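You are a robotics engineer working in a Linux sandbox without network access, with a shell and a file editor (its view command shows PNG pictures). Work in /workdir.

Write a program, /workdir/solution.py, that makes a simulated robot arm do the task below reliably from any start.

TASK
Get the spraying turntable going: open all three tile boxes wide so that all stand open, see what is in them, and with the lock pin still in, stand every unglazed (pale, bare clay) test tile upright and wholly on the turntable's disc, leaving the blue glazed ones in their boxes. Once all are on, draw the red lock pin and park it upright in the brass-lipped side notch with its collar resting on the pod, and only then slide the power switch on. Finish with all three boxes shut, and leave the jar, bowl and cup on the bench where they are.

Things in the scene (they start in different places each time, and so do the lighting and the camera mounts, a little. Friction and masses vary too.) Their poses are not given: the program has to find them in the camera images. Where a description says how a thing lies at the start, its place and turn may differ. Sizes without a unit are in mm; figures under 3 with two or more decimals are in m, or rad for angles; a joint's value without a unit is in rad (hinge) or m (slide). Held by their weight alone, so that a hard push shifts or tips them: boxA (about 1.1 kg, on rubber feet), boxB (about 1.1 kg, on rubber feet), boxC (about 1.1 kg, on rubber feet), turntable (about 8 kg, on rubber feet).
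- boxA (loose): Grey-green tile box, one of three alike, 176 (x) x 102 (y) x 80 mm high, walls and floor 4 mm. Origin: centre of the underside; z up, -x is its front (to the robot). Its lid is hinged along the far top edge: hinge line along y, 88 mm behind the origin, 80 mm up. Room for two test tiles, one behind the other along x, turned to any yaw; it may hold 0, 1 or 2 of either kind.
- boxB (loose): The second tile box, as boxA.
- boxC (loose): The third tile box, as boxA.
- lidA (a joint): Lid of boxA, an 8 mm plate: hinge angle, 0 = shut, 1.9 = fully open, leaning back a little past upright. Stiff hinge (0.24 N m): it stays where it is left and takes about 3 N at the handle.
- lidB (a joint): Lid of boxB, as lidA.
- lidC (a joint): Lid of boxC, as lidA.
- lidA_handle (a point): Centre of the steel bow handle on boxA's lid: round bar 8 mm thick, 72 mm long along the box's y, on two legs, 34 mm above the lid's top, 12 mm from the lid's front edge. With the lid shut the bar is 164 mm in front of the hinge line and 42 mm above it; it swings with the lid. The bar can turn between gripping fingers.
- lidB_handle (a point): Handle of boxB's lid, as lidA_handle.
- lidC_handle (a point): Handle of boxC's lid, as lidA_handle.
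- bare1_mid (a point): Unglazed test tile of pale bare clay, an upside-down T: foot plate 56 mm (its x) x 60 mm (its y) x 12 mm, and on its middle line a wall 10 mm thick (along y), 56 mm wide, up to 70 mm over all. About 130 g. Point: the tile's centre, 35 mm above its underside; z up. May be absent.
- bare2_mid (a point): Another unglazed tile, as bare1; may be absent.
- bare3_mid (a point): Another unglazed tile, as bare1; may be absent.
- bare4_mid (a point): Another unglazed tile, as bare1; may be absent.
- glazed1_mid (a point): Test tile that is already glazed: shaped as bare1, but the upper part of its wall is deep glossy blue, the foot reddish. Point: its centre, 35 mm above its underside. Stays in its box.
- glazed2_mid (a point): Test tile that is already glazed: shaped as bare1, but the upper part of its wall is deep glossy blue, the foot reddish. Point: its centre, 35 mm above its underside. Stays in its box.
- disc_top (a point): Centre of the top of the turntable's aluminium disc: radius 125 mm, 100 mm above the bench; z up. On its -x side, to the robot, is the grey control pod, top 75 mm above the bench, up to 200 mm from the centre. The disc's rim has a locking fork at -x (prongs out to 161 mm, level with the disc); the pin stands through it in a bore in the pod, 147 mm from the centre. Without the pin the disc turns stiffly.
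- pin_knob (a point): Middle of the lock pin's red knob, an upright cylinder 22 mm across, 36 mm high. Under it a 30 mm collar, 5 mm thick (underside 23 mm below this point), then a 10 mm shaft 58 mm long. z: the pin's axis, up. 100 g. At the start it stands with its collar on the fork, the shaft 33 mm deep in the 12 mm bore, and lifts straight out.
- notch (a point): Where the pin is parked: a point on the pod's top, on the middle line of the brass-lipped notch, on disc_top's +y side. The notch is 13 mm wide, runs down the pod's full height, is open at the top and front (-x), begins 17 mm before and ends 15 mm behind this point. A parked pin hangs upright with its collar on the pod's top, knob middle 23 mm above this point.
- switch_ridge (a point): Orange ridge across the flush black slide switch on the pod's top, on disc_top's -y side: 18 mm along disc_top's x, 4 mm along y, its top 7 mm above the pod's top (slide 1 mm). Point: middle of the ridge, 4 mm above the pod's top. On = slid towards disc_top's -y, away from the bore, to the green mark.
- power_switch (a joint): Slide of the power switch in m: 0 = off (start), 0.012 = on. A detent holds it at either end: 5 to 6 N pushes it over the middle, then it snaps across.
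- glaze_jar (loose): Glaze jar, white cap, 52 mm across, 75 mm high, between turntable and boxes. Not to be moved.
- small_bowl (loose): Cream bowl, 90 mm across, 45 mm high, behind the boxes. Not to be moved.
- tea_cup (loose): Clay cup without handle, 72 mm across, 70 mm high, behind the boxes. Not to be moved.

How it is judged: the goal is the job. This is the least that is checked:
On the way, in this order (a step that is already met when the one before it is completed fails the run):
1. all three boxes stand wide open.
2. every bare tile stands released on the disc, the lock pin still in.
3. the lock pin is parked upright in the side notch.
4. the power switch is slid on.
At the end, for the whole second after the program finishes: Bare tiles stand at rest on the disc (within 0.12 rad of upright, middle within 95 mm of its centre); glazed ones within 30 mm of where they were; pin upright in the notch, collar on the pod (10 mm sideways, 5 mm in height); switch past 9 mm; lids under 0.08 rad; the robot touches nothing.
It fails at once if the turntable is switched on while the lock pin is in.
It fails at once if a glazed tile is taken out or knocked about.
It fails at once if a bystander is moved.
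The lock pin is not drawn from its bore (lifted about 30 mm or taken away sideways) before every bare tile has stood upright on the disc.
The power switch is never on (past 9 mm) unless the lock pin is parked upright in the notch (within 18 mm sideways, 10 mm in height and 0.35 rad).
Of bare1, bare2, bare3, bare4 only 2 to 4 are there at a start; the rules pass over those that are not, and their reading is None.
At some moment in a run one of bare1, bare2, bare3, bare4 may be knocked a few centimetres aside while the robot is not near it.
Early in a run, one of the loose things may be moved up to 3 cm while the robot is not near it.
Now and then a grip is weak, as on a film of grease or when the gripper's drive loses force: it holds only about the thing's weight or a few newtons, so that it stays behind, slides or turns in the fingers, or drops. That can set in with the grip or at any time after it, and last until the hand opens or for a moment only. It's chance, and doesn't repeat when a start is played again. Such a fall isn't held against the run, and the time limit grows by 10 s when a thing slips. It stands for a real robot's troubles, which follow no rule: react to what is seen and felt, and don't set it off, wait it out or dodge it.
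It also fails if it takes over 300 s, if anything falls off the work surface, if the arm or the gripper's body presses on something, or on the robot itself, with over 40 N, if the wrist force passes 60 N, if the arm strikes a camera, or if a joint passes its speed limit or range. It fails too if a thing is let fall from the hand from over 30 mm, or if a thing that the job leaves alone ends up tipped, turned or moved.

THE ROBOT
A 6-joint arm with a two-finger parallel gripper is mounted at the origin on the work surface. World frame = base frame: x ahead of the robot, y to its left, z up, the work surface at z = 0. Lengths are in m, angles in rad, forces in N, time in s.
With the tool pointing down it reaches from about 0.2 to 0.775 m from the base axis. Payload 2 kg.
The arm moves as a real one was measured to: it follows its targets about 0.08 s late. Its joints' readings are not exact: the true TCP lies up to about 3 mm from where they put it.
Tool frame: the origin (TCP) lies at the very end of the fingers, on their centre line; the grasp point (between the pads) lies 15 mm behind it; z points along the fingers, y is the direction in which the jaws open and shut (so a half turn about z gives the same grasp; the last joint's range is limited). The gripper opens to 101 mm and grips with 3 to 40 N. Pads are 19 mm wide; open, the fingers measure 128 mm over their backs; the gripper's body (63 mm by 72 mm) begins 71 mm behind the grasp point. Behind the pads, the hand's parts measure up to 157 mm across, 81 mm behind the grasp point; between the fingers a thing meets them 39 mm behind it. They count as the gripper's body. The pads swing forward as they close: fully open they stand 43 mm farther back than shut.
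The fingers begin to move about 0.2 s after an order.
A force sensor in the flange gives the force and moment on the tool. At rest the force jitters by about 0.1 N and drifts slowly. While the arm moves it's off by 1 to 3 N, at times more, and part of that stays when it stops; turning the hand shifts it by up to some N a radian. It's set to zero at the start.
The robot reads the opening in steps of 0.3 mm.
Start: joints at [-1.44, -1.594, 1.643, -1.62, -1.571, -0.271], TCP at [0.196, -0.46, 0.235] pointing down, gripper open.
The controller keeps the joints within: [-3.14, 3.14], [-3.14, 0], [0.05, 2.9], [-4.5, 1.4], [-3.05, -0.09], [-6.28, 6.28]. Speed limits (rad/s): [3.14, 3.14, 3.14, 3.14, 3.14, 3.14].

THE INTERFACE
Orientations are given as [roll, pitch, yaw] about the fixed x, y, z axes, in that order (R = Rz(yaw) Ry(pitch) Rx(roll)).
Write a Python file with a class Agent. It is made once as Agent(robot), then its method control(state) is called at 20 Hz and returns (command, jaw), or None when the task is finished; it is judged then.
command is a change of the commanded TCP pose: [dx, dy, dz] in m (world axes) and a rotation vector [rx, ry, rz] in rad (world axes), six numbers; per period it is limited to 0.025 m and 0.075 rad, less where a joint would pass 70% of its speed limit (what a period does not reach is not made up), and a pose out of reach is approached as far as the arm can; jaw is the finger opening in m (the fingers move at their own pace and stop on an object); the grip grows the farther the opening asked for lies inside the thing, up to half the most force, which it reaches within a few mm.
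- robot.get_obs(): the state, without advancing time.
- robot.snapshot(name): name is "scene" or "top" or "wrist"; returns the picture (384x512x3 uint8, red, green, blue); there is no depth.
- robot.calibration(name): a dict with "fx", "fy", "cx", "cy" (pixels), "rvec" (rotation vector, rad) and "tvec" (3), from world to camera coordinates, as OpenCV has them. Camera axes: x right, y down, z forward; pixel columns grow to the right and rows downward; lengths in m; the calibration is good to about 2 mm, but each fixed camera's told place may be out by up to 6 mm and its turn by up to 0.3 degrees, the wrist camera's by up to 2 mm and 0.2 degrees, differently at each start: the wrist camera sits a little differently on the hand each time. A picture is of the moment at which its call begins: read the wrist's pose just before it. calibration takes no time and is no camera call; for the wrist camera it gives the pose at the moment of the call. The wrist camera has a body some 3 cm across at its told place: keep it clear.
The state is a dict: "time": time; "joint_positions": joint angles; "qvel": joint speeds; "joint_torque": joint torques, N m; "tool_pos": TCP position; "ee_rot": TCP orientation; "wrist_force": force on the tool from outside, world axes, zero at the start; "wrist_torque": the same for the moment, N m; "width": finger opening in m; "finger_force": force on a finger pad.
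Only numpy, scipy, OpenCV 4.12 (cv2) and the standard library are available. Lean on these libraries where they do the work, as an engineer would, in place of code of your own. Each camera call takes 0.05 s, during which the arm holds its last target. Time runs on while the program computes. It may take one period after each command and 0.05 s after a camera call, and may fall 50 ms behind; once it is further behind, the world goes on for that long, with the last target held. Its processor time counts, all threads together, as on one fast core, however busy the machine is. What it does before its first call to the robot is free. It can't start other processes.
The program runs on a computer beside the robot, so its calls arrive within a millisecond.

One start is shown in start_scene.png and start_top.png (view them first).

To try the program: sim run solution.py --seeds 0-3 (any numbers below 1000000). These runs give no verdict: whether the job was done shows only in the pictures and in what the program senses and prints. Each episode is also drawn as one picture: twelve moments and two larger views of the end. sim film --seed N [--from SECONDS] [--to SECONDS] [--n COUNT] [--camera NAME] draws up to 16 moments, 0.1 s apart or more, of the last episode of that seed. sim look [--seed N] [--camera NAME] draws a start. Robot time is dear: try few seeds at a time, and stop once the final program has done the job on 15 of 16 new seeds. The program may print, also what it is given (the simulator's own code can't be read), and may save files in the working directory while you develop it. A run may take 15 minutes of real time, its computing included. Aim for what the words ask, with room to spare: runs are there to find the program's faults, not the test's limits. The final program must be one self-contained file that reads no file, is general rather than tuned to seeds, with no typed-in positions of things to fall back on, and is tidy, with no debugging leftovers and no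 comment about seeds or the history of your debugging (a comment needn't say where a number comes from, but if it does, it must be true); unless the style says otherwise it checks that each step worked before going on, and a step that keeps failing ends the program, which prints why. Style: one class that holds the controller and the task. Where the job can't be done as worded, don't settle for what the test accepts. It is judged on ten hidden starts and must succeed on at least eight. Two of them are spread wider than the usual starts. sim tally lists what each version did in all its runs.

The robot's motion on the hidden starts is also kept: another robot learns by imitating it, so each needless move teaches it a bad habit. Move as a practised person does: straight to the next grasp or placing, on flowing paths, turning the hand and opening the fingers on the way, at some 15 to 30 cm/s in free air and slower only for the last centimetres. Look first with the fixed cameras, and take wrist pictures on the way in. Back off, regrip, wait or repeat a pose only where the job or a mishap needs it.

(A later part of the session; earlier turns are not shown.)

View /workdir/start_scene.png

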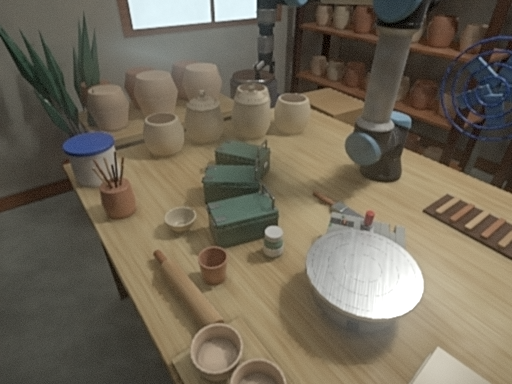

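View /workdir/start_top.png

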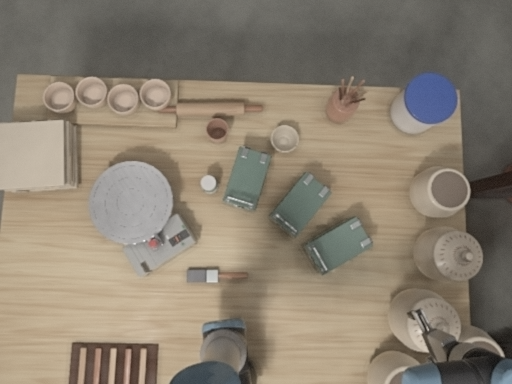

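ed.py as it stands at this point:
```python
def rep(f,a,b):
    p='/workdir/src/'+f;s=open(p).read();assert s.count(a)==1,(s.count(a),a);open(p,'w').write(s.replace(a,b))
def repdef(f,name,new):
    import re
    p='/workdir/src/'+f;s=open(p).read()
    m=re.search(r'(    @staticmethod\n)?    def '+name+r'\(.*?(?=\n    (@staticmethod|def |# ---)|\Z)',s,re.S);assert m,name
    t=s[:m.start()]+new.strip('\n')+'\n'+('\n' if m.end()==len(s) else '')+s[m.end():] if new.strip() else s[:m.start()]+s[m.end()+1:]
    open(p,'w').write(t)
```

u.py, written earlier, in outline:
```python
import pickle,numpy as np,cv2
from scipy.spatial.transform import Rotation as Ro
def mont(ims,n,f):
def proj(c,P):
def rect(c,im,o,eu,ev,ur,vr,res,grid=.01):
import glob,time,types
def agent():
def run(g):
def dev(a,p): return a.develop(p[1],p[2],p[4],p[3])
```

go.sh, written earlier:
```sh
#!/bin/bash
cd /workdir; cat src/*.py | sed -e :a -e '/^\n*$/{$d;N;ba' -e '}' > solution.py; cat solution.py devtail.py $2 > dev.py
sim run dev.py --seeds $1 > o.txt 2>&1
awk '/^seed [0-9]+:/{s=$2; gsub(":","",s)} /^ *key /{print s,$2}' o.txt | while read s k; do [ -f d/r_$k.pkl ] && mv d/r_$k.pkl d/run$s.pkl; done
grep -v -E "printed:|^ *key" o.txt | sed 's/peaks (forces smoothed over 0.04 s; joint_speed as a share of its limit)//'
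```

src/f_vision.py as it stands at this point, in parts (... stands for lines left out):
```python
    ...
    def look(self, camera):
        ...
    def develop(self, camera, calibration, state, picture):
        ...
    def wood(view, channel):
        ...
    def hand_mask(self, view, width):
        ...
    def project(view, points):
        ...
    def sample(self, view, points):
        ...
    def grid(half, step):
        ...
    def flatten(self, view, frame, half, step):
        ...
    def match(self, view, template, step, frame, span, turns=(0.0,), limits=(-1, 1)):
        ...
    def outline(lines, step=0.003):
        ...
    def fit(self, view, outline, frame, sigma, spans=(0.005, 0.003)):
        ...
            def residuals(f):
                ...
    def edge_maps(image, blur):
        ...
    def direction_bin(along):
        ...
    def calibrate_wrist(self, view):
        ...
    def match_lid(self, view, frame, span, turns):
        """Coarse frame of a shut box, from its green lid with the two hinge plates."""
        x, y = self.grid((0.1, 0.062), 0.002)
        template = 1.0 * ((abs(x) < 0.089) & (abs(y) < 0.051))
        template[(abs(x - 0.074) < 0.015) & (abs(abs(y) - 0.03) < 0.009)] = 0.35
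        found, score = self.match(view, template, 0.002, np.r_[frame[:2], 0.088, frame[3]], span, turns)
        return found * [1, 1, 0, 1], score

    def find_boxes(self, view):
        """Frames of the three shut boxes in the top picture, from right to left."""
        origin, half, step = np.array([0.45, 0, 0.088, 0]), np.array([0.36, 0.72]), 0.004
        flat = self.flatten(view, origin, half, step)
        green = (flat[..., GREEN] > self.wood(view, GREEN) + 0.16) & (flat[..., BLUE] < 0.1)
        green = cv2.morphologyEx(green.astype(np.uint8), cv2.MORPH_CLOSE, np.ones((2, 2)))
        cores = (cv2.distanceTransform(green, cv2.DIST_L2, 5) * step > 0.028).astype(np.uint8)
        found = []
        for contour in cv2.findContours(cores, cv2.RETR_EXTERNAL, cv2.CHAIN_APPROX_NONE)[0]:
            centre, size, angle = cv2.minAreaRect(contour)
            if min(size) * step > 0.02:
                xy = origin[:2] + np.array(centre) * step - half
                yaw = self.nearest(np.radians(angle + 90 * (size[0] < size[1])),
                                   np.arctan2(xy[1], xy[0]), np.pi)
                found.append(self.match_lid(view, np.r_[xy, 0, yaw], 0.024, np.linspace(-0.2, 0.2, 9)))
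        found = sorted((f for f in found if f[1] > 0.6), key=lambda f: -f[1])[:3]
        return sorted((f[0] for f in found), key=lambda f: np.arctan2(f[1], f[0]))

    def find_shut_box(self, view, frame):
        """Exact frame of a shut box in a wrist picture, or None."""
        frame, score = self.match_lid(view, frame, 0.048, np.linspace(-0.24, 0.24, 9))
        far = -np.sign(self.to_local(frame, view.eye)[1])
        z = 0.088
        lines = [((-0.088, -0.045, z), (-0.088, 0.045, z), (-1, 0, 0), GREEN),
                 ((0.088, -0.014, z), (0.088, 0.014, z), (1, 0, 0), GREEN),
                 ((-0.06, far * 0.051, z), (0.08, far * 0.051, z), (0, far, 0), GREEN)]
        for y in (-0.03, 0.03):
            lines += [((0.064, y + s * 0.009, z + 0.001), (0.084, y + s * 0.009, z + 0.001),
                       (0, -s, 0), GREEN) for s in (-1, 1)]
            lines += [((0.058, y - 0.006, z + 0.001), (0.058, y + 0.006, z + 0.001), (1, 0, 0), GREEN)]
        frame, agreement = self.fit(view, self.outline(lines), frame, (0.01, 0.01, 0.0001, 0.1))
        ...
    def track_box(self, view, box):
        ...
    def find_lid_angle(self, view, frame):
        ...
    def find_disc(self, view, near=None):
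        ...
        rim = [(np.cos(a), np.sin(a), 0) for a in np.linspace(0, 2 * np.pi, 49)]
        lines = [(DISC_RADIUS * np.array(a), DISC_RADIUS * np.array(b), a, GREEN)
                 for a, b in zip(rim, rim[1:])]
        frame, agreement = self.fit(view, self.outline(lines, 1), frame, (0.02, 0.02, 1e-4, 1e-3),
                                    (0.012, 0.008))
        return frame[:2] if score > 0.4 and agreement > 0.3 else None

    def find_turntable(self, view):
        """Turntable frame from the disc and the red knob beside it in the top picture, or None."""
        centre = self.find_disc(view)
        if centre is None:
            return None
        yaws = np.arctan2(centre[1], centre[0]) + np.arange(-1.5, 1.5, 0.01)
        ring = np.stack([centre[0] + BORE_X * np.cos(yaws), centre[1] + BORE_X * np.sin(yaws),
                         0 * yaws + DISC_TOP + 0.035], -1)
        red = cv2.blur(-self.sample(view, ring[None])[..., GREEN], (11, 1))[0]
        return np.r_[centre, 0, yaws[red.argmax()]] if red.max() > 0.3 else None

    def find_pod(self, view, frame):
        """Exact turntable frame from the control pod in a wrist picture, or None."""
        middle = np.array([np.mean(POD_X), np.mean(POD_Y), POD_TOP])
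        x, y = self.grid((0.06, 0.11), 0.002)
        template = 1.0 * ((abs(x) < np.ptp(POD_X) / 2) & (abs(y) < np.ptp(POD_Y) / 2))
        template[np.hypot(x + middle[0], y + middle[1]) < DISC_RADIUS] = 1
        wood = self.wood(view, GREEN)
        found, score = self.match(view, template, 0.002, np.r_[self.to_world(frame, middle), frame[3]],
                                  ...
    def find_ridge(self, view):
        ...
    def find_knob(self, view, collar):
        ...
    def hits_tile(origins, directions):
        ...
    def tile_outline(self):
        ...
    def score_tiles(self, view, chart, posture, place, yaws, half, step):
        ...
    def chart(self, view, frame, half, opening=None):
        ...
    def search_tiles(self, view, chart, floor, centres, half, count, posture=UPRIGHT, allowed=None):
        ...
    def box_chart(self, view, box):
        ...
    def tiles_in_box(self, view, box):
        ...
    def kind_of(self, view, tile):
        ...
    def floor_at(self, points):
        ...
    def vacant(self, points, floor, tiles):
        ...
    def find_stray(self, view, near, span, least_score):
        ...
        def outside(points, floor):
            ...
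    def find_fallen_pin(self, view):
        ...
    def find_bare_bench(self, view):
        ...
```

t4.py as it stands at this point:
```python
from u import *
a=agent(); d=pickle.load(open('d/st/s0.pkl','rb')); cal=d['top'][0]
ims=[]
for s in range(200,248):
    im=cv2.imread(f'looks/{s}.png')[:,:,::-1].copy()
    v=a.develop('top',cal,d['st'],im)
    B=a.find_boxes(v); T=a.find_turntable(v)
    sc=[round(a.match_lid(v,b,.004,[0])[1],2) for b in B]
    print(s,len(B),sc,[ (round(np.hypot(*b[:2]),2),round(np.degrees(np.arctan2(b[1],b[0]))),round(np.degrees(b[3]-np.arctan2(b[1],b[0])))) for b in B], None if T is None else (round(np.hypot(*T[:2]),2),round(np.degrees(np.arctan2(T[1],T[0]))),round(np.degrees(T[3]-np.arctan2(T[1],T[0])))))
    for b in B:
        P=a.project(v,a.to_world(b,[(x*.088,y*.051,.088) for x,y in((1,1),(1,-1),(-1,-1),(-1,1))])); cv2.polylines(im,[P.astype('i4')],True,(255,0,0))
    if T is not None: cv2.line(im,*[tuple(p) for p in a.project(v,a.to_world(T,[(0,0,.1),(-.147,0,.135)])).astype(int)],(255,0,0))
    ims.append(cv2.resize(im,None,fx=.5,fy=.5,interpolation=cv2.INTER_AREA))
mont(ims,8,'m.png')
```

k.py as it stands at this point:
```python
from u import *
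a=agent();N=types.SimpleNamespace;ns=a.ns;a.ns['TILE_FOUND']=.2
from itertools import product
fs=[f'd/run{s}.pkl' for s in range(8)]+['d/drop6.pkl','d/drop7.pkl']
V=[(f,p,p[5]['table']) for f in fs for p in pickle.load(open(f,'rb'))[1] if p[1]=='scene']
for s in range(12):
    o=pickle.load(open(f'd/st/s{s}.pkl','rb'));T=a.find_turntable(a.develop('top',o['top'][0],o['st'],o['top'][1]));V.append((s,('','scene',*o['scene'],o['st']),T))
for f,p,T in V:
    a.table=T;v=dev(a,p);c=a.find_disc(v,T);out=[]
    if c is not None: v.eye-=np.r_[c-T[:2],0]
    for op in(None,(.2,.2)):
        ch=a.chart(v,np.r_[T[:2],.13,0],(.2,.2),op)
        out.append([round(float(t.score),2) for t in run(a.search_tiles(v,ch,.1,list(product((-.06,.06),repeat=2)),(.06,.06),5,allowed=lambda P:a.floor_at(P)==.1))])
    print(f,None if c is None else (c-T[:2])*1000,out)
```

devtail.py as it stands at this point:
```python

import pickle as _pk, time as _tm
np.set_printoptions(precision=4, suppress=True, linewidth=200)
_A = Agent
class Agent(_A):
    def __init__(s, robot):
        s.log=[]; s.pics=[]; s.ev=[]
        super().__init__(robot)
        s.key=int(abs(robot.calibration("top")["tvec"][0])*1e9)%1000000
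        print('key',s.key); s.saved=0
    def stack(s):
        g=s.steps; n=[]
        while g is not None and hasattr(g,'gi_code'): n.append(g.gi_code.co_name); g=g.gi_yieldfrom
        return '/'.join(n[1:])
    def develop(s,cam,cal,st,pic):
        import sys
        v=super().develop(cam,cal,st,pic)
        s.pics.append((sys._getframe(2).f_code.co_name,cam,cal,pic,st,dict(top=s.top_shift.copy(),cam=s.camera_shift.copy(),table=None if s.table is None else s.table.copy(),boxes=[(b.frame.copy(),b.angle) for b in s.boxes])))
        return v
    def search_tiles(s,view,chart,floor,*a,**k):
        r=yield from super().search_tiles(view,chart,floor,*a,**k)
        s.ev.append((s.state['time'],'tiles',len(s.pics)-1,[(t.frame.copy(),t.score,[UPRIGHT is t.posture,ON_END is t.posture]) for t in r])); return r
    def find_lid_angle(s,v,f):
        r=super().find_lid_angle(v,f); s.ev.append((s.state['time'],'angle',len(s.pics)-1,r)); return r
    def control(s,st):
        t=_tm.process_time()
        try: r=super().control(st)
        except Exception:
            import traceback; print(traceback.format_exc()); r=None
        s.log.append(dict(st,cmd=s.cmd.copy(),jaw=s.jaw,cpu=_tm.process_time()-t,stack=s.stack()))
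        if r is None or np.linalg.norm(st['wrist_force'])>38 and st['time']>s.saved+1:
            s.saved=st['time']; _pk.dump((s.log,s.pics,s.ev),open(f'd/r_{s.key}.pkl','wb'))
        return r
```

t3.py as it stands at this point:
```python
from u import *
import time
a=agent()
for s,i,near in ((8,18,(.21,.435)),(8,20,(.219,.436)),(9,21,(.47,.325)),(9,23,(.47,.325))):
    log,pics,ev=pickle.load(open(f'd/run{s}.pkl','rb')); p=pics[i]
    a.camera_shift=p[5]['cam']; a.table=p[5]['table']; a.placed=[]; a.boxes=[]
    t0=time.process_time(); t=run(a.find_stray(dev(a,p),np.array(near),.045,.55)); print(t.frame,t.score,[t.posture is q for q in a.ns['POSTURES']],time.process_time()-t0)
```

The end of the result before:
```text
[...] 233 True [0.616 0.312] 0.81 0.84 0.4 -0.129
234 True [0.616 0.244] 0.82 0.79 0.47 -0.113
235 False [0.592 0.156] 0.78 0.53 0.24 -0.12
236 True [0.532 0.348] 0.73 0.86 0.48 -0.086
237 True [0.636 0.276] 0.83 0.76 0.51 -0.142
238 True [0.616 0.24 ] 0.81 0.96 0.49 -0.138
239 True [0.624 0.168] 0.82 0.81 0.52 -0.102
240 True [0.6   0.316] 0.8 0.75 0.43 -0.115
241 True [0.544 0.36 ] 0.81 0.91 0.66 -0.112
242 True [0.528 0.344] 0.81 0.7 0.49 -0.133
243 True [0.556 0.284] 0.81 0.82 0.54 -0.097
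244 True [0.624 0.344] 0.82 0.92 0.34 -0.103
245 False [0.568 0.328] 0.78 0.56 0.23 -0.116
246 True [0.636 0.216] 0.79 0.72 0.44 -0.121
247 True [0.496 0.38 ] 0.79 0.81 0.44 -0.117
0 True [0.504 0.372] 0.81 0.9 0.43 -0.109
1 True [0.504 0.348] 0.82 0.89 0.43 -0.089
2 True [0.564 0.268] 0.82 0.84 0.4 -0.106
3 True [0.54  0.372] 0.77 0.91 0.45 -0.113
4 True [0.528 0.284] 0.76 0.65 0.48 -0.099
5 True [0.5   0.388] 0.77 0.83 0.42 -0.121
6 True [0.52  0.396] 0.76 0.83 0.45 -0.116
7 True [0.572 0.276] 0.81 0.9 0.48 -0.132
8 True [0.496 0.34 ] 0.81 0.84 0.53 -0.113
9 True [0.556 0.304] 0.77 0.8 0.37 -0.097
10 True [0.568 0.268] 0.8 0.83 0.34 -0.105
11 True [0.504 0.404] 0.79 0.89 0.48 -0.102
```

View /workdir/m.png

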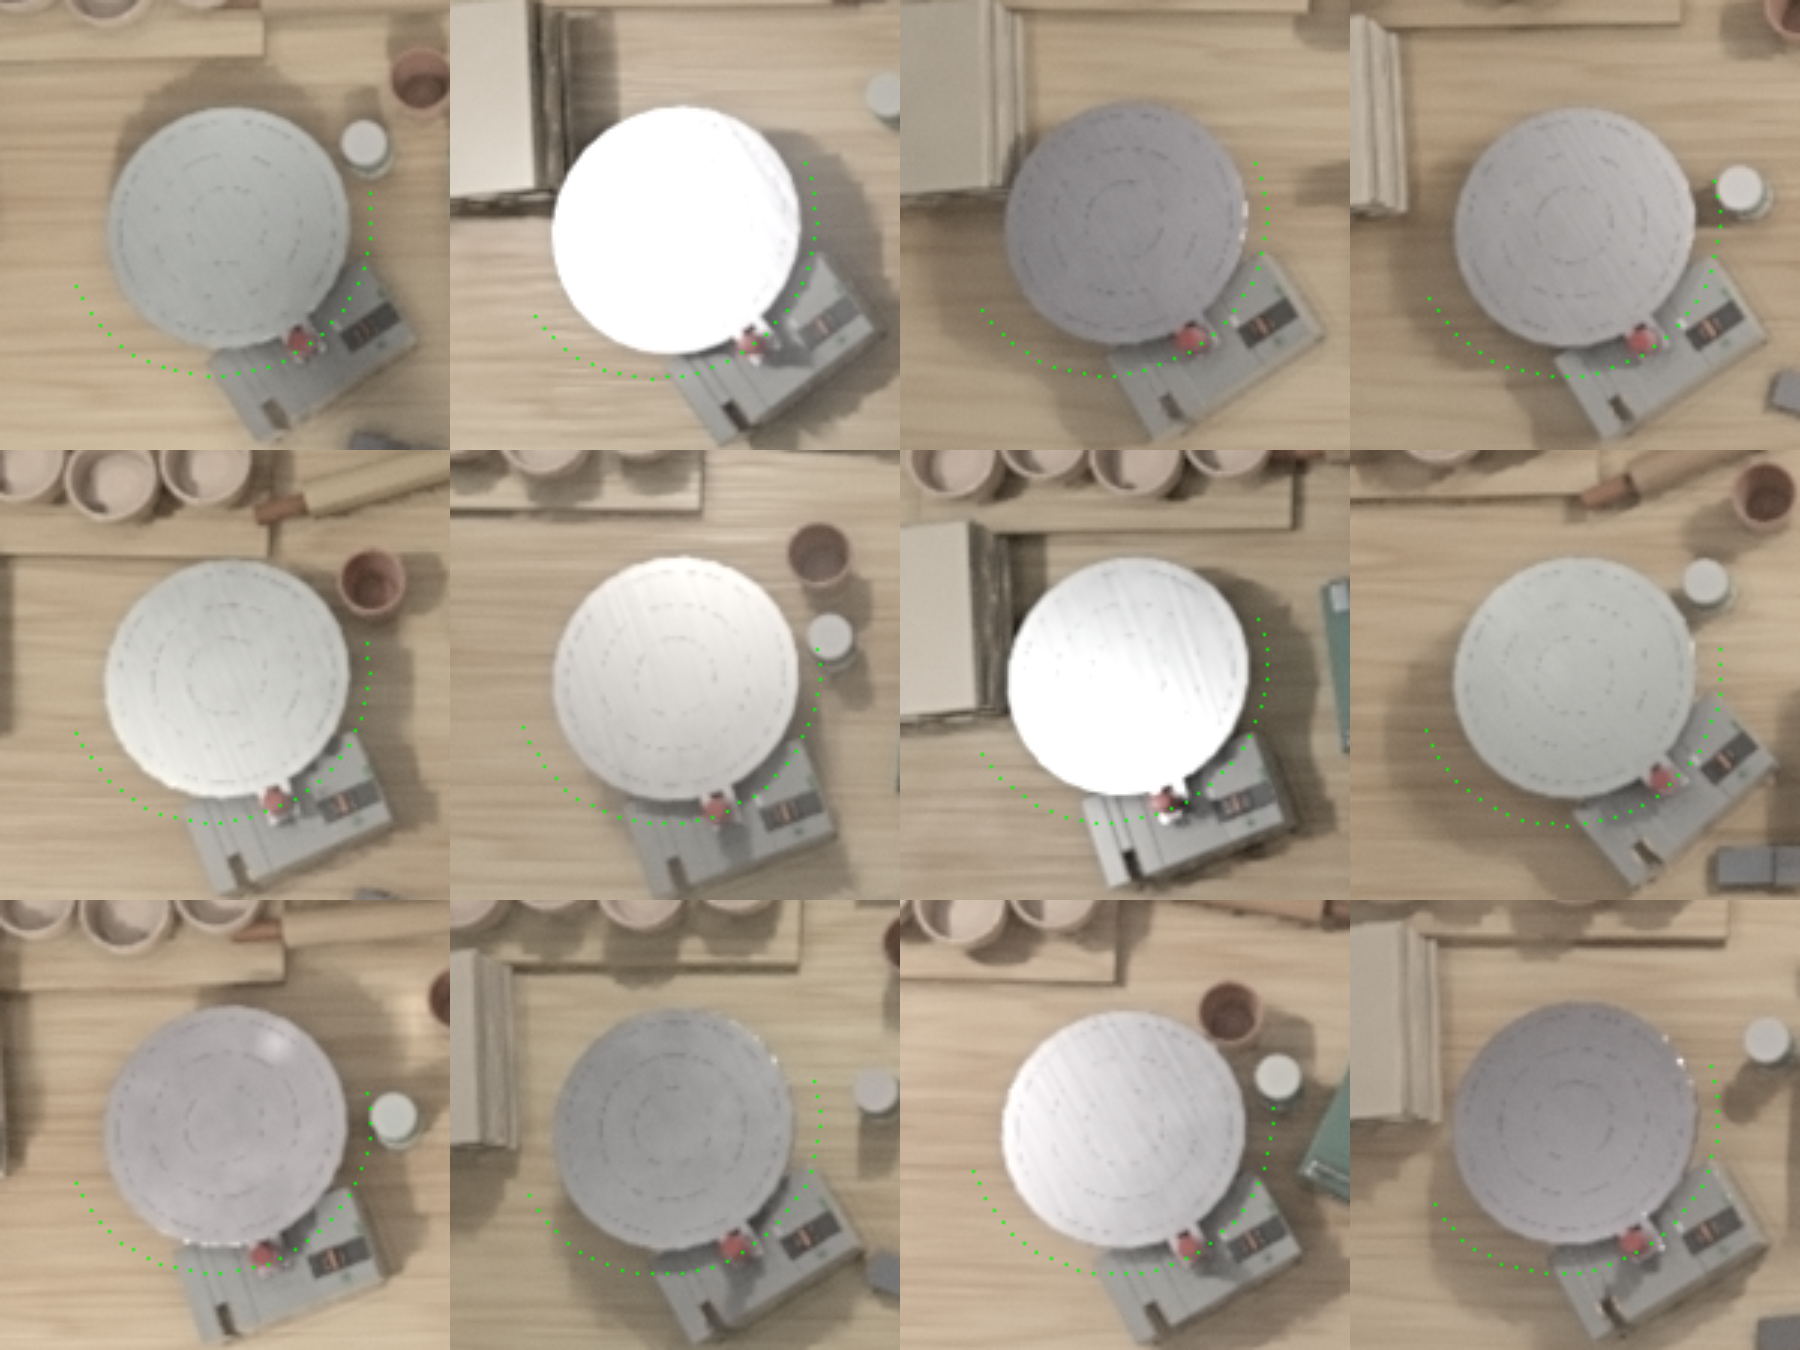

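```bash
cd /workdir && python - <<'E'
from ed import *
repdef('f_vision.py','find_turntable','''    def find_turntable(self, view):
        """Turntable frame from the disc and the red knob amid the grey pod, or None."""
        centre = self.find_disc(view)
        if centre is None:
            return None
        yaws = np.arctan2(centre[1], centre[0]) + np.arange(-1.8, 1.8, 0.01)
        radii = BORE_X + np.linspace(-0.008, 0.008, 5)[:, None]
        rings = np.dstack([radii * np.cos(yaws), radii * np.sin(yaws), 0 * radii * yaws])
        red = -self.sample(view, rings + np.r_[centre, DISC_TOP + 0.035])[..., GREEN]
        contrast = (cv2.blur(red, (11, 1)) - 2 * cv2.medianBlur(red, 5).clip(0) * 0).max(0)
        around = [np.median(red[:, max(i - 50, 0):i + 50]) for i in range(len(yaws))]
        contrast = cv2.blur(red, (11, 1)).max(0) - 2 * np.maximum(around, 0)
        return np.r_[centre, 0, yaws[contrast.argmax()]] if contrast.max() > 0.1 else None
''')
rep('f_vision.py','''        contrast = (cv2.blur(red, (11, 1)) - 2 * cv2.medianBlur(red, 5).clip(0) * 0).max(0)
''','')
E
cat > t6.py <<'E'
from u import *
a=agent(); d=pickle.load(open('d/st/s0.pkl','rb')); cal=d['top'][0]; ns=a.ns
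for s in list(range(200,248))+list(range(12)):
    if s<100: d=pickle.load(open(f'd/st/s{s}.pkl','rb')); c,im=d['top']
    else: c,im=cal,cv2.imread(f'looks/{s}.png')[:,:,::-1].copy()
    v=a.develop('top',c,d['st'],im); T=a.find_turntable(v); centre=T[:2]
    yaws = np.arctan2(centre[1], centre[0]) + np.arange(-1.8, 1.8, 0.01)
    radii = -.147 + np.linspace(-0.008, 0.008, 5)[:, None]
    rings = np.dstack([radii * np.cos(yaws), radii * np.sin(yaws), 0 * radii * yaws])
    red = -a.sample(v, rings + np.r_[centre, .135])[..., 0]
    around = [np.median(red[:, max(i - 50, 0):i + 50]) for i in range(len(yaws))]
    con = cv2.blur(red, (11, 1)).max(0) - 2 * np.maximum(around, 0)
    B=a.find_boxes(v)
    g=[np.percentile(a.flatten(v,b+[0,0,.088,0],(.05,.035),.004)[...,0],[20]).item() for b in B]
    f=a.flatten(v,T+[0,0,.1,0],(.08,.08),.004)
    print(s,round(T[3]-np.arctan2(T[1],T[0]),2),round(con.max(),2),round(con[abs(yaws-T[3])>.2].max(),2),'wood',round(a.wood(v,0),3),round(a.wood(v,2),3),'lid',np.round(g,3),'disc',np.median(f[...,0]).round(3),np.median(f[...,2]).round(3))
E
python t6.py
```

```text
200 -0.14 0.54 0.01 wood -0.098 -0.128 lid [0.13  0.135 0.139] disc -0.009 0.018
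201 -0.22 0.59 0.01 wood -0.126 -0.144 lid [0.116 0.119 0.127] disc -0.018 -0.01
202 -0.04 0.44 0.01 wood -0.091 -0.14 lid [0.12  0.133 0.141] disc -0.014 0.0
203 0.09 0.52 0.01 wood -0.102 -0.145 lid [0.126 0.122 0.136] disc -0.018 0.013
204 -0.29 0.5 0.03 wood -0.103 -0.14 lid [0.131 0.127 0.128] disc -0.022 0.004
205 0.12 0.45 0.0 wood -0.083 -0.161 lid [0.145 0.139 0.134] disc -0.015 0.006
206 0.25 0.37 -0.01 wood -0.106 -0.148 lid [0.098 0.101 0.103] disc 0.008 -0.022
207 -0.01 0.45 0.0 wood -0.122 -0.136 lid [0.135 0.125 0.128] disc -0.01 0.016
208 -0.06 0.52 0.02 wood -0.091 -0.15 lid [0.119 0.133 0.13 ] disc 0.013 -0.009
209 0.18 0.43 -0.01 wood -0.113 -0.137 lid [0.118 0.112 0.095] disc -0.007 0.001
210 -0.12 0.5 0.01 wood -0.119 -0.148 lid [0.136 0.126 0.118] disc -0.011 -0.019
211 -0.11 0.52 0.01 wood -0.114 -0.134 lid [0.14  0.139 0.139] disc -0.003 0.005
212 0.08 0.27 -0.01 wood -0.102 -0.133 lid [0.117 0.116 0.1  ] disc 0.0 0.0
213 0.04 0.41 -0.01 wood -0.097 -0.149 lid [0.111 0.102 0.097] disc -0.011 0.019
214 0.04 0.39 -0.01 wood -0.11 -0.148 lid [0.09  0.101 0.098] disc -0.023 0.011
215 -0.01 0.48 0.01 wood -0.115 -0.139 lid [0.134 0.142 0.14 ] disc -0.0 -0.014
216 0.09 0.46 -0.0 wood -0.109 -0.147 lid [0.143 0.145 0.138] disc 0.0 0.0
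217 0.03 0.54 0.0 wood -0.097 -0.156 lid [0.115 0.126] disc -0.007 -0.024
218 0.0 0.39 0.02 wood -0.117 -0.133 lid [0.142 0.137 0.12 ] disc 0.0 0.0
219 0.38 0.43 -0.01 wood -0.103 -0.145 lid [0.066 0.113 0.09 ] disc -0.014 -0.008
220 0.13 0.36 0.03 wood -0.121 -0.15 lid [0.075 0.087 0.098] disc -0.02 -0.006
221 0.07 0.29 0.03 wood -0.107 -0.147 lid [0.107 0.105 0.099] disc -0.001 -0.028
222 0.04 0.31 0.01 wood -0.098 -0.136 lid [0.104 0.103 0.092] disc -0.015 -0.016
223 -0.11 0.33 0.0 wood -0.098 -0.142 lid [0.137 0.138 0.133] disc 0.0 0.0
224 -0.17 0.36 -0.01 wood -0.098 -0.148 lid [0.1   0.104 0.097] disc 0.006 -0.015
225 0.07 0.4 -0.01 wood -0.133 -0.144 lid [0.132 0.126 0.12 ] disc -0.006 0.005
226 0.39 0.37 -0.01 wood -0.118 -0.149 lid [0.111 0.099 0.103] disc 0.001 -0.025
227 -0.13 0.42 0.0 wood -0.115 -0.139 lid [0.093 0.103 0.111] disc -0.0 -0.001
228 -0.12 0.46 0.0 wood -0.117 -0.152 lid [0.072 0.101 0.118] disc -0.007 -0.007
229 -0.02 0.4 0.05 wood -0.115 -0.148 lid [0.098 0.111 0.117] disc -0.027 -0.003
230 0.15 0.48 0.01 wood -0.089 -0.158 lid [0.115 0.133 0.136] disc 0.009 0.011
231 0.07 0.4 -0.01 wood -0.086 -0.149 lid [0.119 0.107 0.097] disc -0.01 -0.006
232 0.12 0.49 0.0 wood -0.104 -0.144 lid [0.113 0.126 0.122] disc 0.0 0.0
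233 0.18 0.46 0.01 wood -0.129 -0.123 lid [0.13 0.14 0.14] disc 0.019 -0.006
234 0.11 0.48 -0.0 wood -0.113 -0.137 lid [0.129 0.104 0.13 ] disc -0.009 0.017
235 0.25 0.37 0.05 wood -0.12 -0.135 lid [0.121 0.123 0.118] disc -0.015 0.005
236 -0.1 0.51 0.02 wood -0.086 -0.16 lid [0.136 0.14  0.129] disc -0.022 0.014
237 -0.13 0.48 0.0 wood -0.142 -0.146 lid [0.115 0.129 0.134] disc -0.03 0.021
238 0.16 0.44 0.08 wood -0.138 -0.138 lid [0.122 0.127 0.121] disc -0.023 0.003
239 0.17 0.53 0.0 wood -0.102 -0.143 lid [0.106 0.127 0.137] disc 0.0 0.014
240 0.01 0.51 0.0 wood -0.115 -0.136 lid [0.127 0.138 0.135] disc -0.025 0.008
241 0.1 0.65 0.0 wood -0.112 -0.132 lid [0.131 0.136 0.119] disc 0.0 0.0
242 -0.23 0.5 0.01 wood -0.133 -0.133 lid [0.14  0.127 0.087] disc -0.007 0.002
243 -0.1 0.55 -0.01 wood -0.097 -0.155 lid [0.088 0.121 0.123] disc 0.002 0.006
244 0.06 0.32 -0.01 wood -0.103 -0.149 lid [0.126 0.129 0.127] disc -0.008 -0.01
245 0.01 0.36 -0.02 wood -0.116 -0.14 lid [0.083 0.08  0.089] disc -0.031 0.01
246 0.1 0.48 0.05 wood -0.121 -0.144 lid [0.105 0.136 0.14 ] disc -0.027 0.023
247 -0.21 0.49 0.02 wood -0.117 -0.143 lid [0.125 0.134 0.136] disc -0.018 -0.01
0 0.06 0.41 0.0 wood -0.109 -0.142 lid [0.108 0.125 0.135] disc -0.017 -0.01
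1 -0.11 0.5 -0.0 wood -0.089 -0.159 lid [0.122 0.125 0.128] disc 0.009 -0.024
2 0.14 0.38 -0.01 wood -0.106 -0.143 lid [0.133 0.137 0.131] disc -0.004 0.004
3 0.09 0.44 0.01 wood -0.113 -0.15 lid [0.139 0.135 0.133] disc 0.0 -0.007
4 -0.02 0.51 -0.0 wood -0.099 -0.159 lid [0.118 0.117 0.132] disc -0.028 0.0
5 0.03 0.4 0.01 wood -0.121 -0.133 lid [0.115 0.132 0.138] disc 0.005 0.001
6 -0.03 0.5 0.01 wood -0.116 -0.133 lid [0.087 0.106 0.105] disc -0.006 -0.005
7 0.05 0.51 -0.0 wood -0.132 -0.136 lid [0.138 0.143 0.134] disc 0.002 0.0
8 -0.1 0.51 0.0 wood -0.113 -0.145 lid [0.118 0.124 0.12 ] disc 0.009 -0.013
9 0.14 0.38 0.04 wood -0.097 -0.153 lid [0.114 0.132 0.134] disc -0.025 -0.016
10 0.26 0.37 0.04 wood -0.105 -0.133 lid [0.094 0.108 0.113] disc -0.006 0.003
11 0.01 0.47 -0.0 wood -0.102 -0.153 lid [0.125 0.123 0.135] disc -0.01 -0.024
```

```bash
cd /workdir && python - <<'E'
from ed import *
repdef('f_vision.py','find_boxes','''    def find_boxes(self, view):
        """Frames of the three shut boxes in the top picture, from right to left.

        Glare pales a lid, so ever fainter green is tried until there are three.
        """
        origin, half, step = np.array([0.45, 0, 0.088, 0]), np.array([0.36, 0.72]), 0.004
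        flat = self.flatten(view, origin, half, step)
        frames = []
        for level in (0.06, 0.04, 0.02, 0.0):
            green = (flat[..., GREEN] > level) & (flat[..., BLUE] < 0.1)
            green = cv2.morphologyEx(green.astype(np.uint8), cv2.MORPH_CLOSE, np.ones((2, 2)))
            cores = (cv2.distanceTransform(green, cv2.DIST_L2, 5) * step > 0.028).astype(np.uint8)
            for contour in cv2.findContours(cores, cv2.RETR_EXTERNAL, cv2.CHAIN_APPROX_NONE)[0]:
                centre, size, angle = cv2.minAreaRect(contour)
                xy = origin[:2] + np.array(centre) * step - half
                if min(size) * step < 0.02 or any(np.linalg.norm(f[:2] - xy) < 0.08 for f in frames):
                    continue
                yaw = self.nearest(np.radians(angle + 90 * (size[0] < size[1])),
                                   np.arctan2(xy[1], xy[0]), np.pi)
                frame, score = self.match_lid(view, np.r_[xy, 0, yaw], 0.024, np.linspace(-0.2, 0.2, 9))
                if score > 0.7:
                    frames.append(frame)
            if len(frames) >= 3:
                break
        return sorted(frames, key=lambda f: np.arctan2(f[1], f[0]))
''')
E
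cat > t7.py <<'E'
from u import *
import u
src=''.join(open(f).read() for f in sorted(glob.glob('src/*.py')))
for variant in ('asis','low'):
    s2=src if variant=='asis' else src.replace('for level in (0.06, 0.04, 0.02, 0.0):','for level in (0.06, 0.04, 0.02, 0.0,-.02,-.04):').replace('if len(frames) >= 3:','if 0:')
    ns={};exec(s2,ns);A=ns['Agent'];a=A.__new__(A);a.top_shift=np.zeros(3)
    d=pickle.load(open('d/st/s0.pkl','rb')); cal=d['top'][0]
    om=a.match_lid; rec=[]
    def m(*x): r=om(*x); rec.append(round(r[1],2)); return r
    a.match_lid=m; lo=[];fa=[]
    for s in list(range(200,248))+list(range(12)):
        if s<100: d=pickle.load(open(f'd/st/s{s}.pkl','rb')); c,im=d['top']
        else: c,im=cal,cv2.imread(f'looks/{s}.png')[:,:,::-1].copy()
        rec.clear(); B=a.find_boxes(a.develop('top',c,d['st'],im)); r=sorted(rec)[::-1]; lo.append(r[2]); fa+=r[3:4]
        if len(B)!=3: print(variant,s,len(B),rec)
    print(variant,sorted(lo)[:5],sorted(fa)[-8:])
E
python t7.py
```

```text
asis [0.71, 0.8, 0.83, 0.84, 0.84] []
low [0.71, 0.8, 0.83, 0.84, 0.84] [0.48, 0.48, 0.49, 0.49, 0.5, 0.5, 0.54, 0.64]
```

```bash
cd /workdir && sed -i 's/if score > 0.7:/if score > 0.62:/' src/f_vision.py && python - <<'E'
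from u import *
a=agent(); d=pickle.load(open('d/st/s0.pkl','rb')); cal=d['top'][0]; ims=[]
for s in range(200,248):
    im=cv2.imread(f'looks/{s}.png')[:,:,::-1].copy(); v=a.develop('top',cal,d['st'],im); B=a.find_boxes(v)
    sc=[round(a.match_lid(v,b,.004,[0])[1],2) for b in B]
    if min(sc)<.83 or s in(217,219):
        print(s,sc); im=cv2.resize(im,None,fx=2,fy=2)
        for b in B:
            P=a.project(v,a.to_world(b,[(x*.088,y*.051,.088) for x,y in((1,1),(1,-1),(-1,-1),(-1,1))]))*2+.5; cv2.polylines(im,[P.astype('i4')],True,(255,0,0))
        ims.append(im[200:600,300:900])
mont(ims,3,'m.png')
E
```

View /workdir/m.png

```text
204 [0.8, 0.83, 0.86]
217 [0.87, 0.87, 0.88]
219 [0.71, 0.89, 0.87]
```

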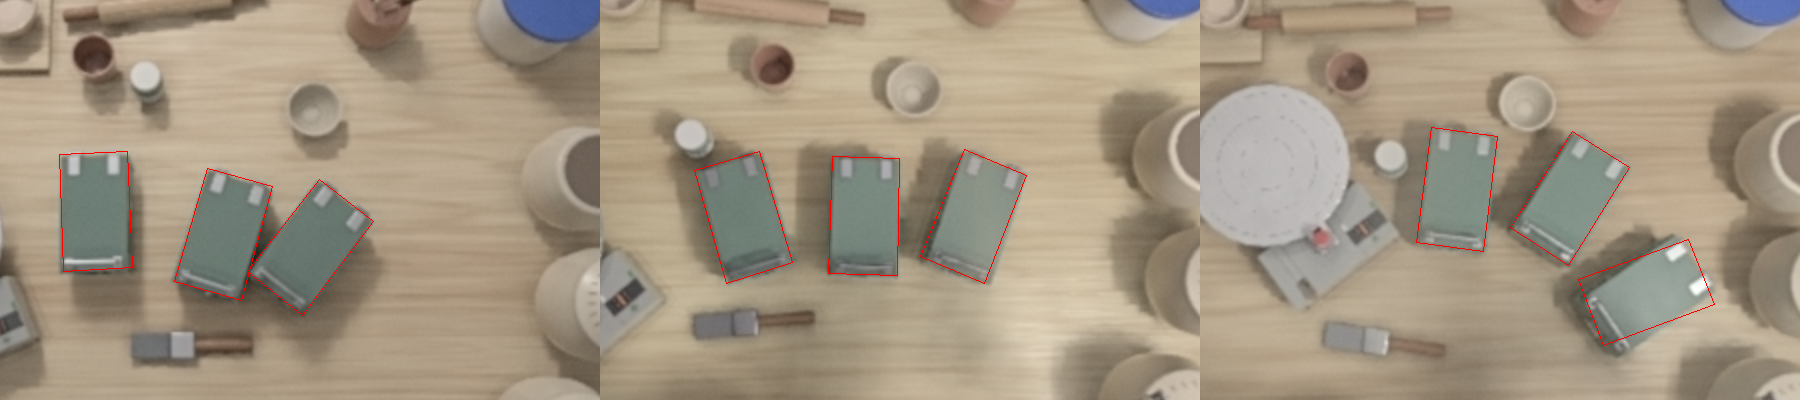

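```bash
cd /workdir && python - <<'E'
from ed import *
rep('f_vision.py','''                centre, size, angle = cv2.minAreaRect(contour)
''','''                centre, size, _ = cv2.minAreaRect(contour)
''')
rep('f_vision.py','''                yaw = self.nearest(np.radians(angle + 90 * (size[0] < size[1])),
                                   np.arctan2(xy[1], xy[0]), np.pi)
                frame, score = self.match_lid(view, np.r_[xy, 0, yaw], 0.024, np.linspace(-0.2, 0.2, 9))
                if score > 0.62:
''','''                frame, _ = self.match_lid(view, np.r_[xy, 0, np.arctan2(xy[1], xy[0])], 0.03,
                                          np.linspace(-1.2, 1.2, 17))
                frame, score = self.match_lid(view, frame, 0.008, np.linspace(-0.12, 0.12, 9))
                if score > 0.7:
''')
E
sed -i 's/return r$/return r/; s/rec.append(round(r\[1\],2)); return r/rec.extend([round(r[1],2)]*(x[2]<.01)); return r/' t7.py; time python t7.py
python - <<'E'
s=open('/workdir/devtail.py').read()
s=s.replace("    def control(s,st):","""    def match(s,*a,**k):
        import sys
        r=super().match(*a,**k); f=sys._getframe(1); n=f.f_code.co_name
        s.ev.append((s.state['time'],'match',len(s.pics)-1,n if n!='match_lid' else f.f_back.f_code.co_name,r[1])); return r
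    def fit(s,*a,**k):
        import sys
        r=super().fit(*a,**k); s.ev.append((s.state['time'],'fit',len(s.pics)-1,sys._getframe(1).f_code.co_name,r[1])); return r
    def control(s,st):""")
open('/workdir/devtail.py','w').write(s)
E
./go.sh 204,212,214,215,217,219,225,231
```

```text
asis [0.8, 0.83, 0.84, 0.84, 0.85] []
low [0.8, 0.83, 0.84, 0.84, 0.85] [0.48, 0.49, 0.49, 0.49, 0.5, 0.5, 0.55, 0.64]
seed 204: ran (60.73 s, 0.07 s of it while the program computed)
  : {'wrist_N': 19.04, 'joint_speed': 0.48}
seed 212: ran (65.61 s, 0.06 s of it while the program computed)
  : {'wrist_N': 16.91, 'joint_speed': 0.57}
    42.5 s: the pin is not in the notch
    44.1 s: the pin is not in the notch
seed 214: ran (70.83 s, 0.07 s of it while the program computed)
  : {'wrist_N': 19.5, 'joint_speed': 0.58}
seed 215: ran (57.18 s, 0.08 s of it while the program computed)
  : {'wrist_N': 40.63, 'joint_speed': 0.53}
seed 217: ran (70.78 s, 0.07 s of it while the program computed)
  : {'wrist_N': 24.01, 'joint_speed': 0.48}
seed 219: stopped at 212.57 s: the program stopped with an error, or used up its computing time (212.57 s, 0.07 s of it while the program computed)
  : {'wrist_N': 11.88, 'joint_speed': 0.56}
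    Traceback (most recent call last):
      File "/workdir/dev.py", line 1533, in control
        s.saved=st['time']; _pk.dump((s.log,s.pics,s.ev),open(f'd/r_{s.key}.pkl','wb'))
                            ~~~~~~~~^^^^^^^^^^^^^^^^^^^^^^^^^^^^^^^^^^^^^^^^^^^^^^^^^^^
    OSError: [Errno 27] File too large
    43.7 s: a tile is no longer well on the disc
    45.1 s: a tile is not where it was expected
    48.4 s: a tile is no longer well on the disc
    50.1 s: a tile is not where it was expected
    55.7 s: a tile is no longer well on the disc
    57.1 s: a tile is not where it was expected
    59.8 s: a tile is no longer well on the disc
    60.9 s: a tile is not where it was expected
    76.9 s: a tile is no longer well on the disc
    78.1 s: a tile is not where it was expected
    83.8 s: a tile is no longer well on the disc
    85.1 s: a tile is not where it was expected
    87.9 s: a tile is no longer well on the disc
    89.0 s: a tile is not where it was expected
    96.1 s: a tile is no longer well on the disc
    97.3 s: a tile is not where it was expected
    113.3 s: a tile is no longer well on the disc
    114.5 s: a tile is not where it was expected
    120.4 s: a tile is no longer well on the disc
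    121.7 s: a tile is not where it was expected
    124.5 s: a tile is no longer well on the disc
    125.6 s: a tile is not where it was expected
    132.6 s: a tile is no longer well on the disc
    135.2 s: a tile is not where it was expected
    150.9 s: a tile is no longer well on the disc
    152.2 s: a tile is not where it was expected
    155.0 s: a tile is no longer well on the disc
    156.1 s: a tile is not where it was expected
    163.1 s: a tile is no longer well on the disc
    165.7 s: a tile is not where it was expected
    181.3 s: a tile is no longer well on the disc
    182.7 s: a tile is not where it was expected
    186.0 s: a tile is no longer well on the disc
    187.6 s: a tile is not where it was expected
    190.4 s: a tile is no longer well on the disc
    191.5 s: a tile is not where it was expected
    198.5 s: a tile is no longer well on the disc
    199.7 s: a tile is not where it was expected
    Giving up at 212.6 s: the pin cannot be parked
seed 225: ran (58.03 s, 0.08 s of it while the program computed)
  : {'wrist_N': 20.05, 'joint_speed': 0.59}
seed 231: ran (54.98 s, 0.07 s of it while the program computed)
  : {'wrist_N': 20.51, 'joint_speed': 0.58}
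seed 204 drawn, picture: /workdir/pics/film_59_204.png
seed 212 drawn, picture: /workdir/pics/film_59_212.png
seed 214 drawn, picture: /workdir/pics/film_59_214.png
seed 215 drawn, picture: /workdir/pics/film_59_215.png
seed 217 drawn, picture: /workdir/pics/film_59_217.png
seed 219 drawn, picture: /workdir/pics/film_59_219.png
seed 225 drawn, picture: /workdir/pics/film_59_225.png
seed 231 drawn, picture: /workdir/pics/film_59_231.png
8 run

real	0m23.454s
user	0m23.339s
sys	0m0.543s
```

```bash
cd /workdir && cat > mg.py <<'E'
import pickle,sys,numpy as np,collections
for s in sys.argv[1:]:
    try: log,pics,ev=pickle.load(open(f'd/run{s}.pkl','rb'))
    except Exception as e: print(s,e); continue
    D=collections.defaultdict(list)
    for e in ev:
        if e[1] in('match','fit') and e[3]!='find_boxes': D[e[1][0]+':'+e[3].replace('find_','')+':'+pics[e[2]][1][0]].append(round(float(e[4]),2))
        if e[1]=='tiles' and e[3]: D['t:'+pics[e[2]][1]]+= [round(float(t[1]),2) for t in e[3]]
        if e[1]=='angle': D['ang'].append(None if e[3] is None else round(float(e[3]),2))
    print('seed',s)
    for k,v in D.items(): print('   ',k,v)
E
python mg.py 204 212 214 215 217 225 231; ls -la d/run219.pkl
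```

View /workdir/pics/film_59_219.png

```text
seed 204
    f:calibrate_wrist:w [0.71]
    m:disc:t [0.81, 0.81]
    f:disc:t [0.83, 0.84]
    m:shut_box:w [0.83, 0.84, 0.87]
    f:shut_box:w [0.83, 0.94, 0.89]
    f:track_box:w [0.72, 0.88, 0.91, 0.92, 0.77, 0.7, 0.87, 0.85, 0.81]
    t:wrist [1.02, 1.01, 0.93, 0.83, 0.98, 0.98, 0.85, 0.69, 1.1, 0.88]
    m:disc:s [0.75, 0.65, 0.56, 0.45, 0.47]
    f:disc:s [0.54, 0.41, 0.49, 0.39, 0.34]
    t:scene [0.9, 0.79, 0.88, 0.8, 0.9, 0.91, 0.8, 0.9, 0.93]
    m:pod:w [0.82]
    f:pod:w [0.96]
    m:knob:w [0.75, 0.08, 0.84]
    ang [1.87, 1.87, 1.87]
seed 212
    f:calibrate_wrist:w [0.8]
    m:disc:t [0.78, 0.78]
    f:disc:t [0.85, 0.82]
    m:shut_box:w [0.89, 0.88, 0.88]
    f:shut_box:w [0.81, 0.8, 0.66]
    f:track_box:w [0.65, 0.68, 0.85, 0.99, 0.61, 0.73, 0.91, 0.62, 0.71]
    t:wrist [1.04, 1.0, 1.05, 0.96, 0.83, 1.02, 1.04, 0.82, 0.71]
    m:disc:s [0.79, 0.67, 0.57, 0.49, 0.47]
    f:disc:s [0.55, 0.6, 0.59, 0.57, 0.51]
    t:scene [0.91, 0.82, 0.74, 0.79, 0.72, 0.92, 0.81, 0.75, 0.91]
    m:pod:w [0.78]
    f:pod:w [0.77]
    m:knob:w [0.7, 0.05, 0.58, 0.0, 0.72, 0.06, 0.6, 0.0, 0.72, 0.04, 0.6]
    ang [1.85, 1.88, 1.88]
seed 214
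    f:calibrate_wrist:w [0.8]
    m:disc:t [0.79, 0.79]
    f:disc:t [0.79, 0.81]
    m:shut_box:w [0.88, 0.88, 0.85]
    f:shut_box:w [0.94, 0.97, 0.94]
    f:track_box:w [0.79, 0.69, 0.72, 0.6, 0.68, 0.83, 0.95, 0.67, 0.74, 0.96]
    t:wrist [0.91, 0.81, 1.0, 0.98, 0.99, 0.85, 0.97, 0.7, 0.94, 0.89, 0.95, 0.77, 0.91]
    m:disc:s [0.81, 0.72, 0.64, 0.55, 0.41, 0.38]
    f:disc:s [0.67, 0.71, 0.62, 0.57, 0.49, 0.62]
    t:scene [0.84, 0.85, 0.83, 0.79, 0.81, 0.88, 0.82, 0.77, 0.96, 0.78, 0.82, 0.79, 0.95, 0.8]
    m:pod:w [0.77]
    f:pod:w [0.88]
    m:knob:w [0.81, 0.05, 0.88]
    ang [1.86, 1.87, 1.87]
seed 215
    f:calibrate_wrist:w [0.8]
    m:disc:t [0.81, 0.81]
    f:disc:t [0.85, 0.9]
    m:shut_box:w [0.91, 0.91, 0.91]
    f:shut_box:w [0.93, 0.87, 0.85]
    f:track_box:w [0.56, 0.73, 0.82, 0.81, 0.92, 0.86, 0.6, 0.6]
    t:wrist [1.04, 1.01, 1.01, 1.13, 1.11, 0.82, 0.98, 0.69, 0.65]
    m:disc:s [0.78, 0.71, 0.64, 0.61]
    f:disc:s [0.46, 0.54, 0.52, 0.52]
    t:scene [0.81, 0.71, 0.73, 0.71, 0.74]
    m:pod:w [0.8]
    f:pod:w [0.93]
    m:knob:w [0.73, 0.08, 0.85]
    ang [1.87, 1.87, 1.86]
seed 217
    f:calibrate_wrist:w [0.75]
    m:disc:t [0.8, 0.81]
    f:disc:t [0.81, 0.75]
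    m:shut_box:w [0.89, 0.89, 0.89]
    f:shut_box:w [0.93, 0.82, 0.9]
    f:track_box:w [0.81, 0.83, 0.73, 0.83, 0.7, 0.95, 0.94, 0.74, 0.69, 0.73]
    t:wrist [0.88, 0.87, 0.97, 0.85, 0.96, 0.9, 0.96, 0.92, 0.77, 0.79, 0.74, 0.84]
    m:disc:s [0.83, 0.67, 0.57, 0.46, 0.35, 0.33]
    f:disc:s [0.65, 0.56, 0.59, 0.49, 0.39, 0.54]
    t:scene [0.91, 0.94, 0.76, 0.94, 0.73, 0.86, 0.91, 0.66, 0.93, 0.88, 0.96, 0.78, 0.94, 0.86]
    m:pod:w [0.75]
    f:pod:w [0.69]
    m:knob:w [0.81, 0.0, 0.88]
    ang [1.87, 1.87, 1.88]
seed 225
    f:calibrate_wrist:w [0.77]
    m:disc:t [0.81, 0.82]
    f:disc:t [0.92, 0.93]
    m:shut_box:w [0.91, 0.9, 0.9]
    f:shut_box:w [0.88, 0.89, 0.94]
    f:track_box:w [0.6, 0.63, 0.79, 0.89, 0.64, 0.75, 0.86, 0.65, 0.54]
    t:wrist [0.99, 1.02, 0.97, 0.96, 0.84, 0.94, 0.76, 1.01, 1.03, 0.97]
    m:disc:s [0.74, 0.7, 0.67, 0.62, 0.61]
    f:disc:s [0.5, 0.4, 0.48, 0.48, 0.46]
    t:scene [0.8, 0.7, 0.84, 0.7, 0.84, 0.83, 0.71, 0.84, 0.83]
    m:pod:w [0.83]
    f:pod:w [0.93]
    m:knob:w [0.7, 0.1, 0.83]
    ang [1.84, 1.82, 1.82]
seed 231
    f:calibrate_wrist:w [0.83]
    m:disc:t [0.83, 0.83]
    f:disc:t [0.79, 0.69]
    m:shut_box:w [0.88, 0.88, 0.89]
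    f:shut_box:w [0.84, 0.91, 0.9]
    f:track_box:w [0.71, 0.91, 0.88, 0.97, 0.86, 0.9, 0.86, 0.77]
    t:wrist [0.99, 1.01, 0.9, 0.87, 0.93, 0.98]
    m:disc:s [0.71, 0.53, 0.41, 0.42]
    f:disc:s [0.57, 0.6, 0.62, 0.15]
    t:scene [0.98, 0.92, 0.88, 0.81, 0.81, 0.8]
    m:pod:w [0.79]
    f:pod:w [0.85]
    m:knob:w [0.74, 0.0, 0.88]
    ang [1.82, 1.82, 1.82]
-rw-r--r-- 1 agent agent 67108864 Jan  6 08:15 d/run219.pkl
```

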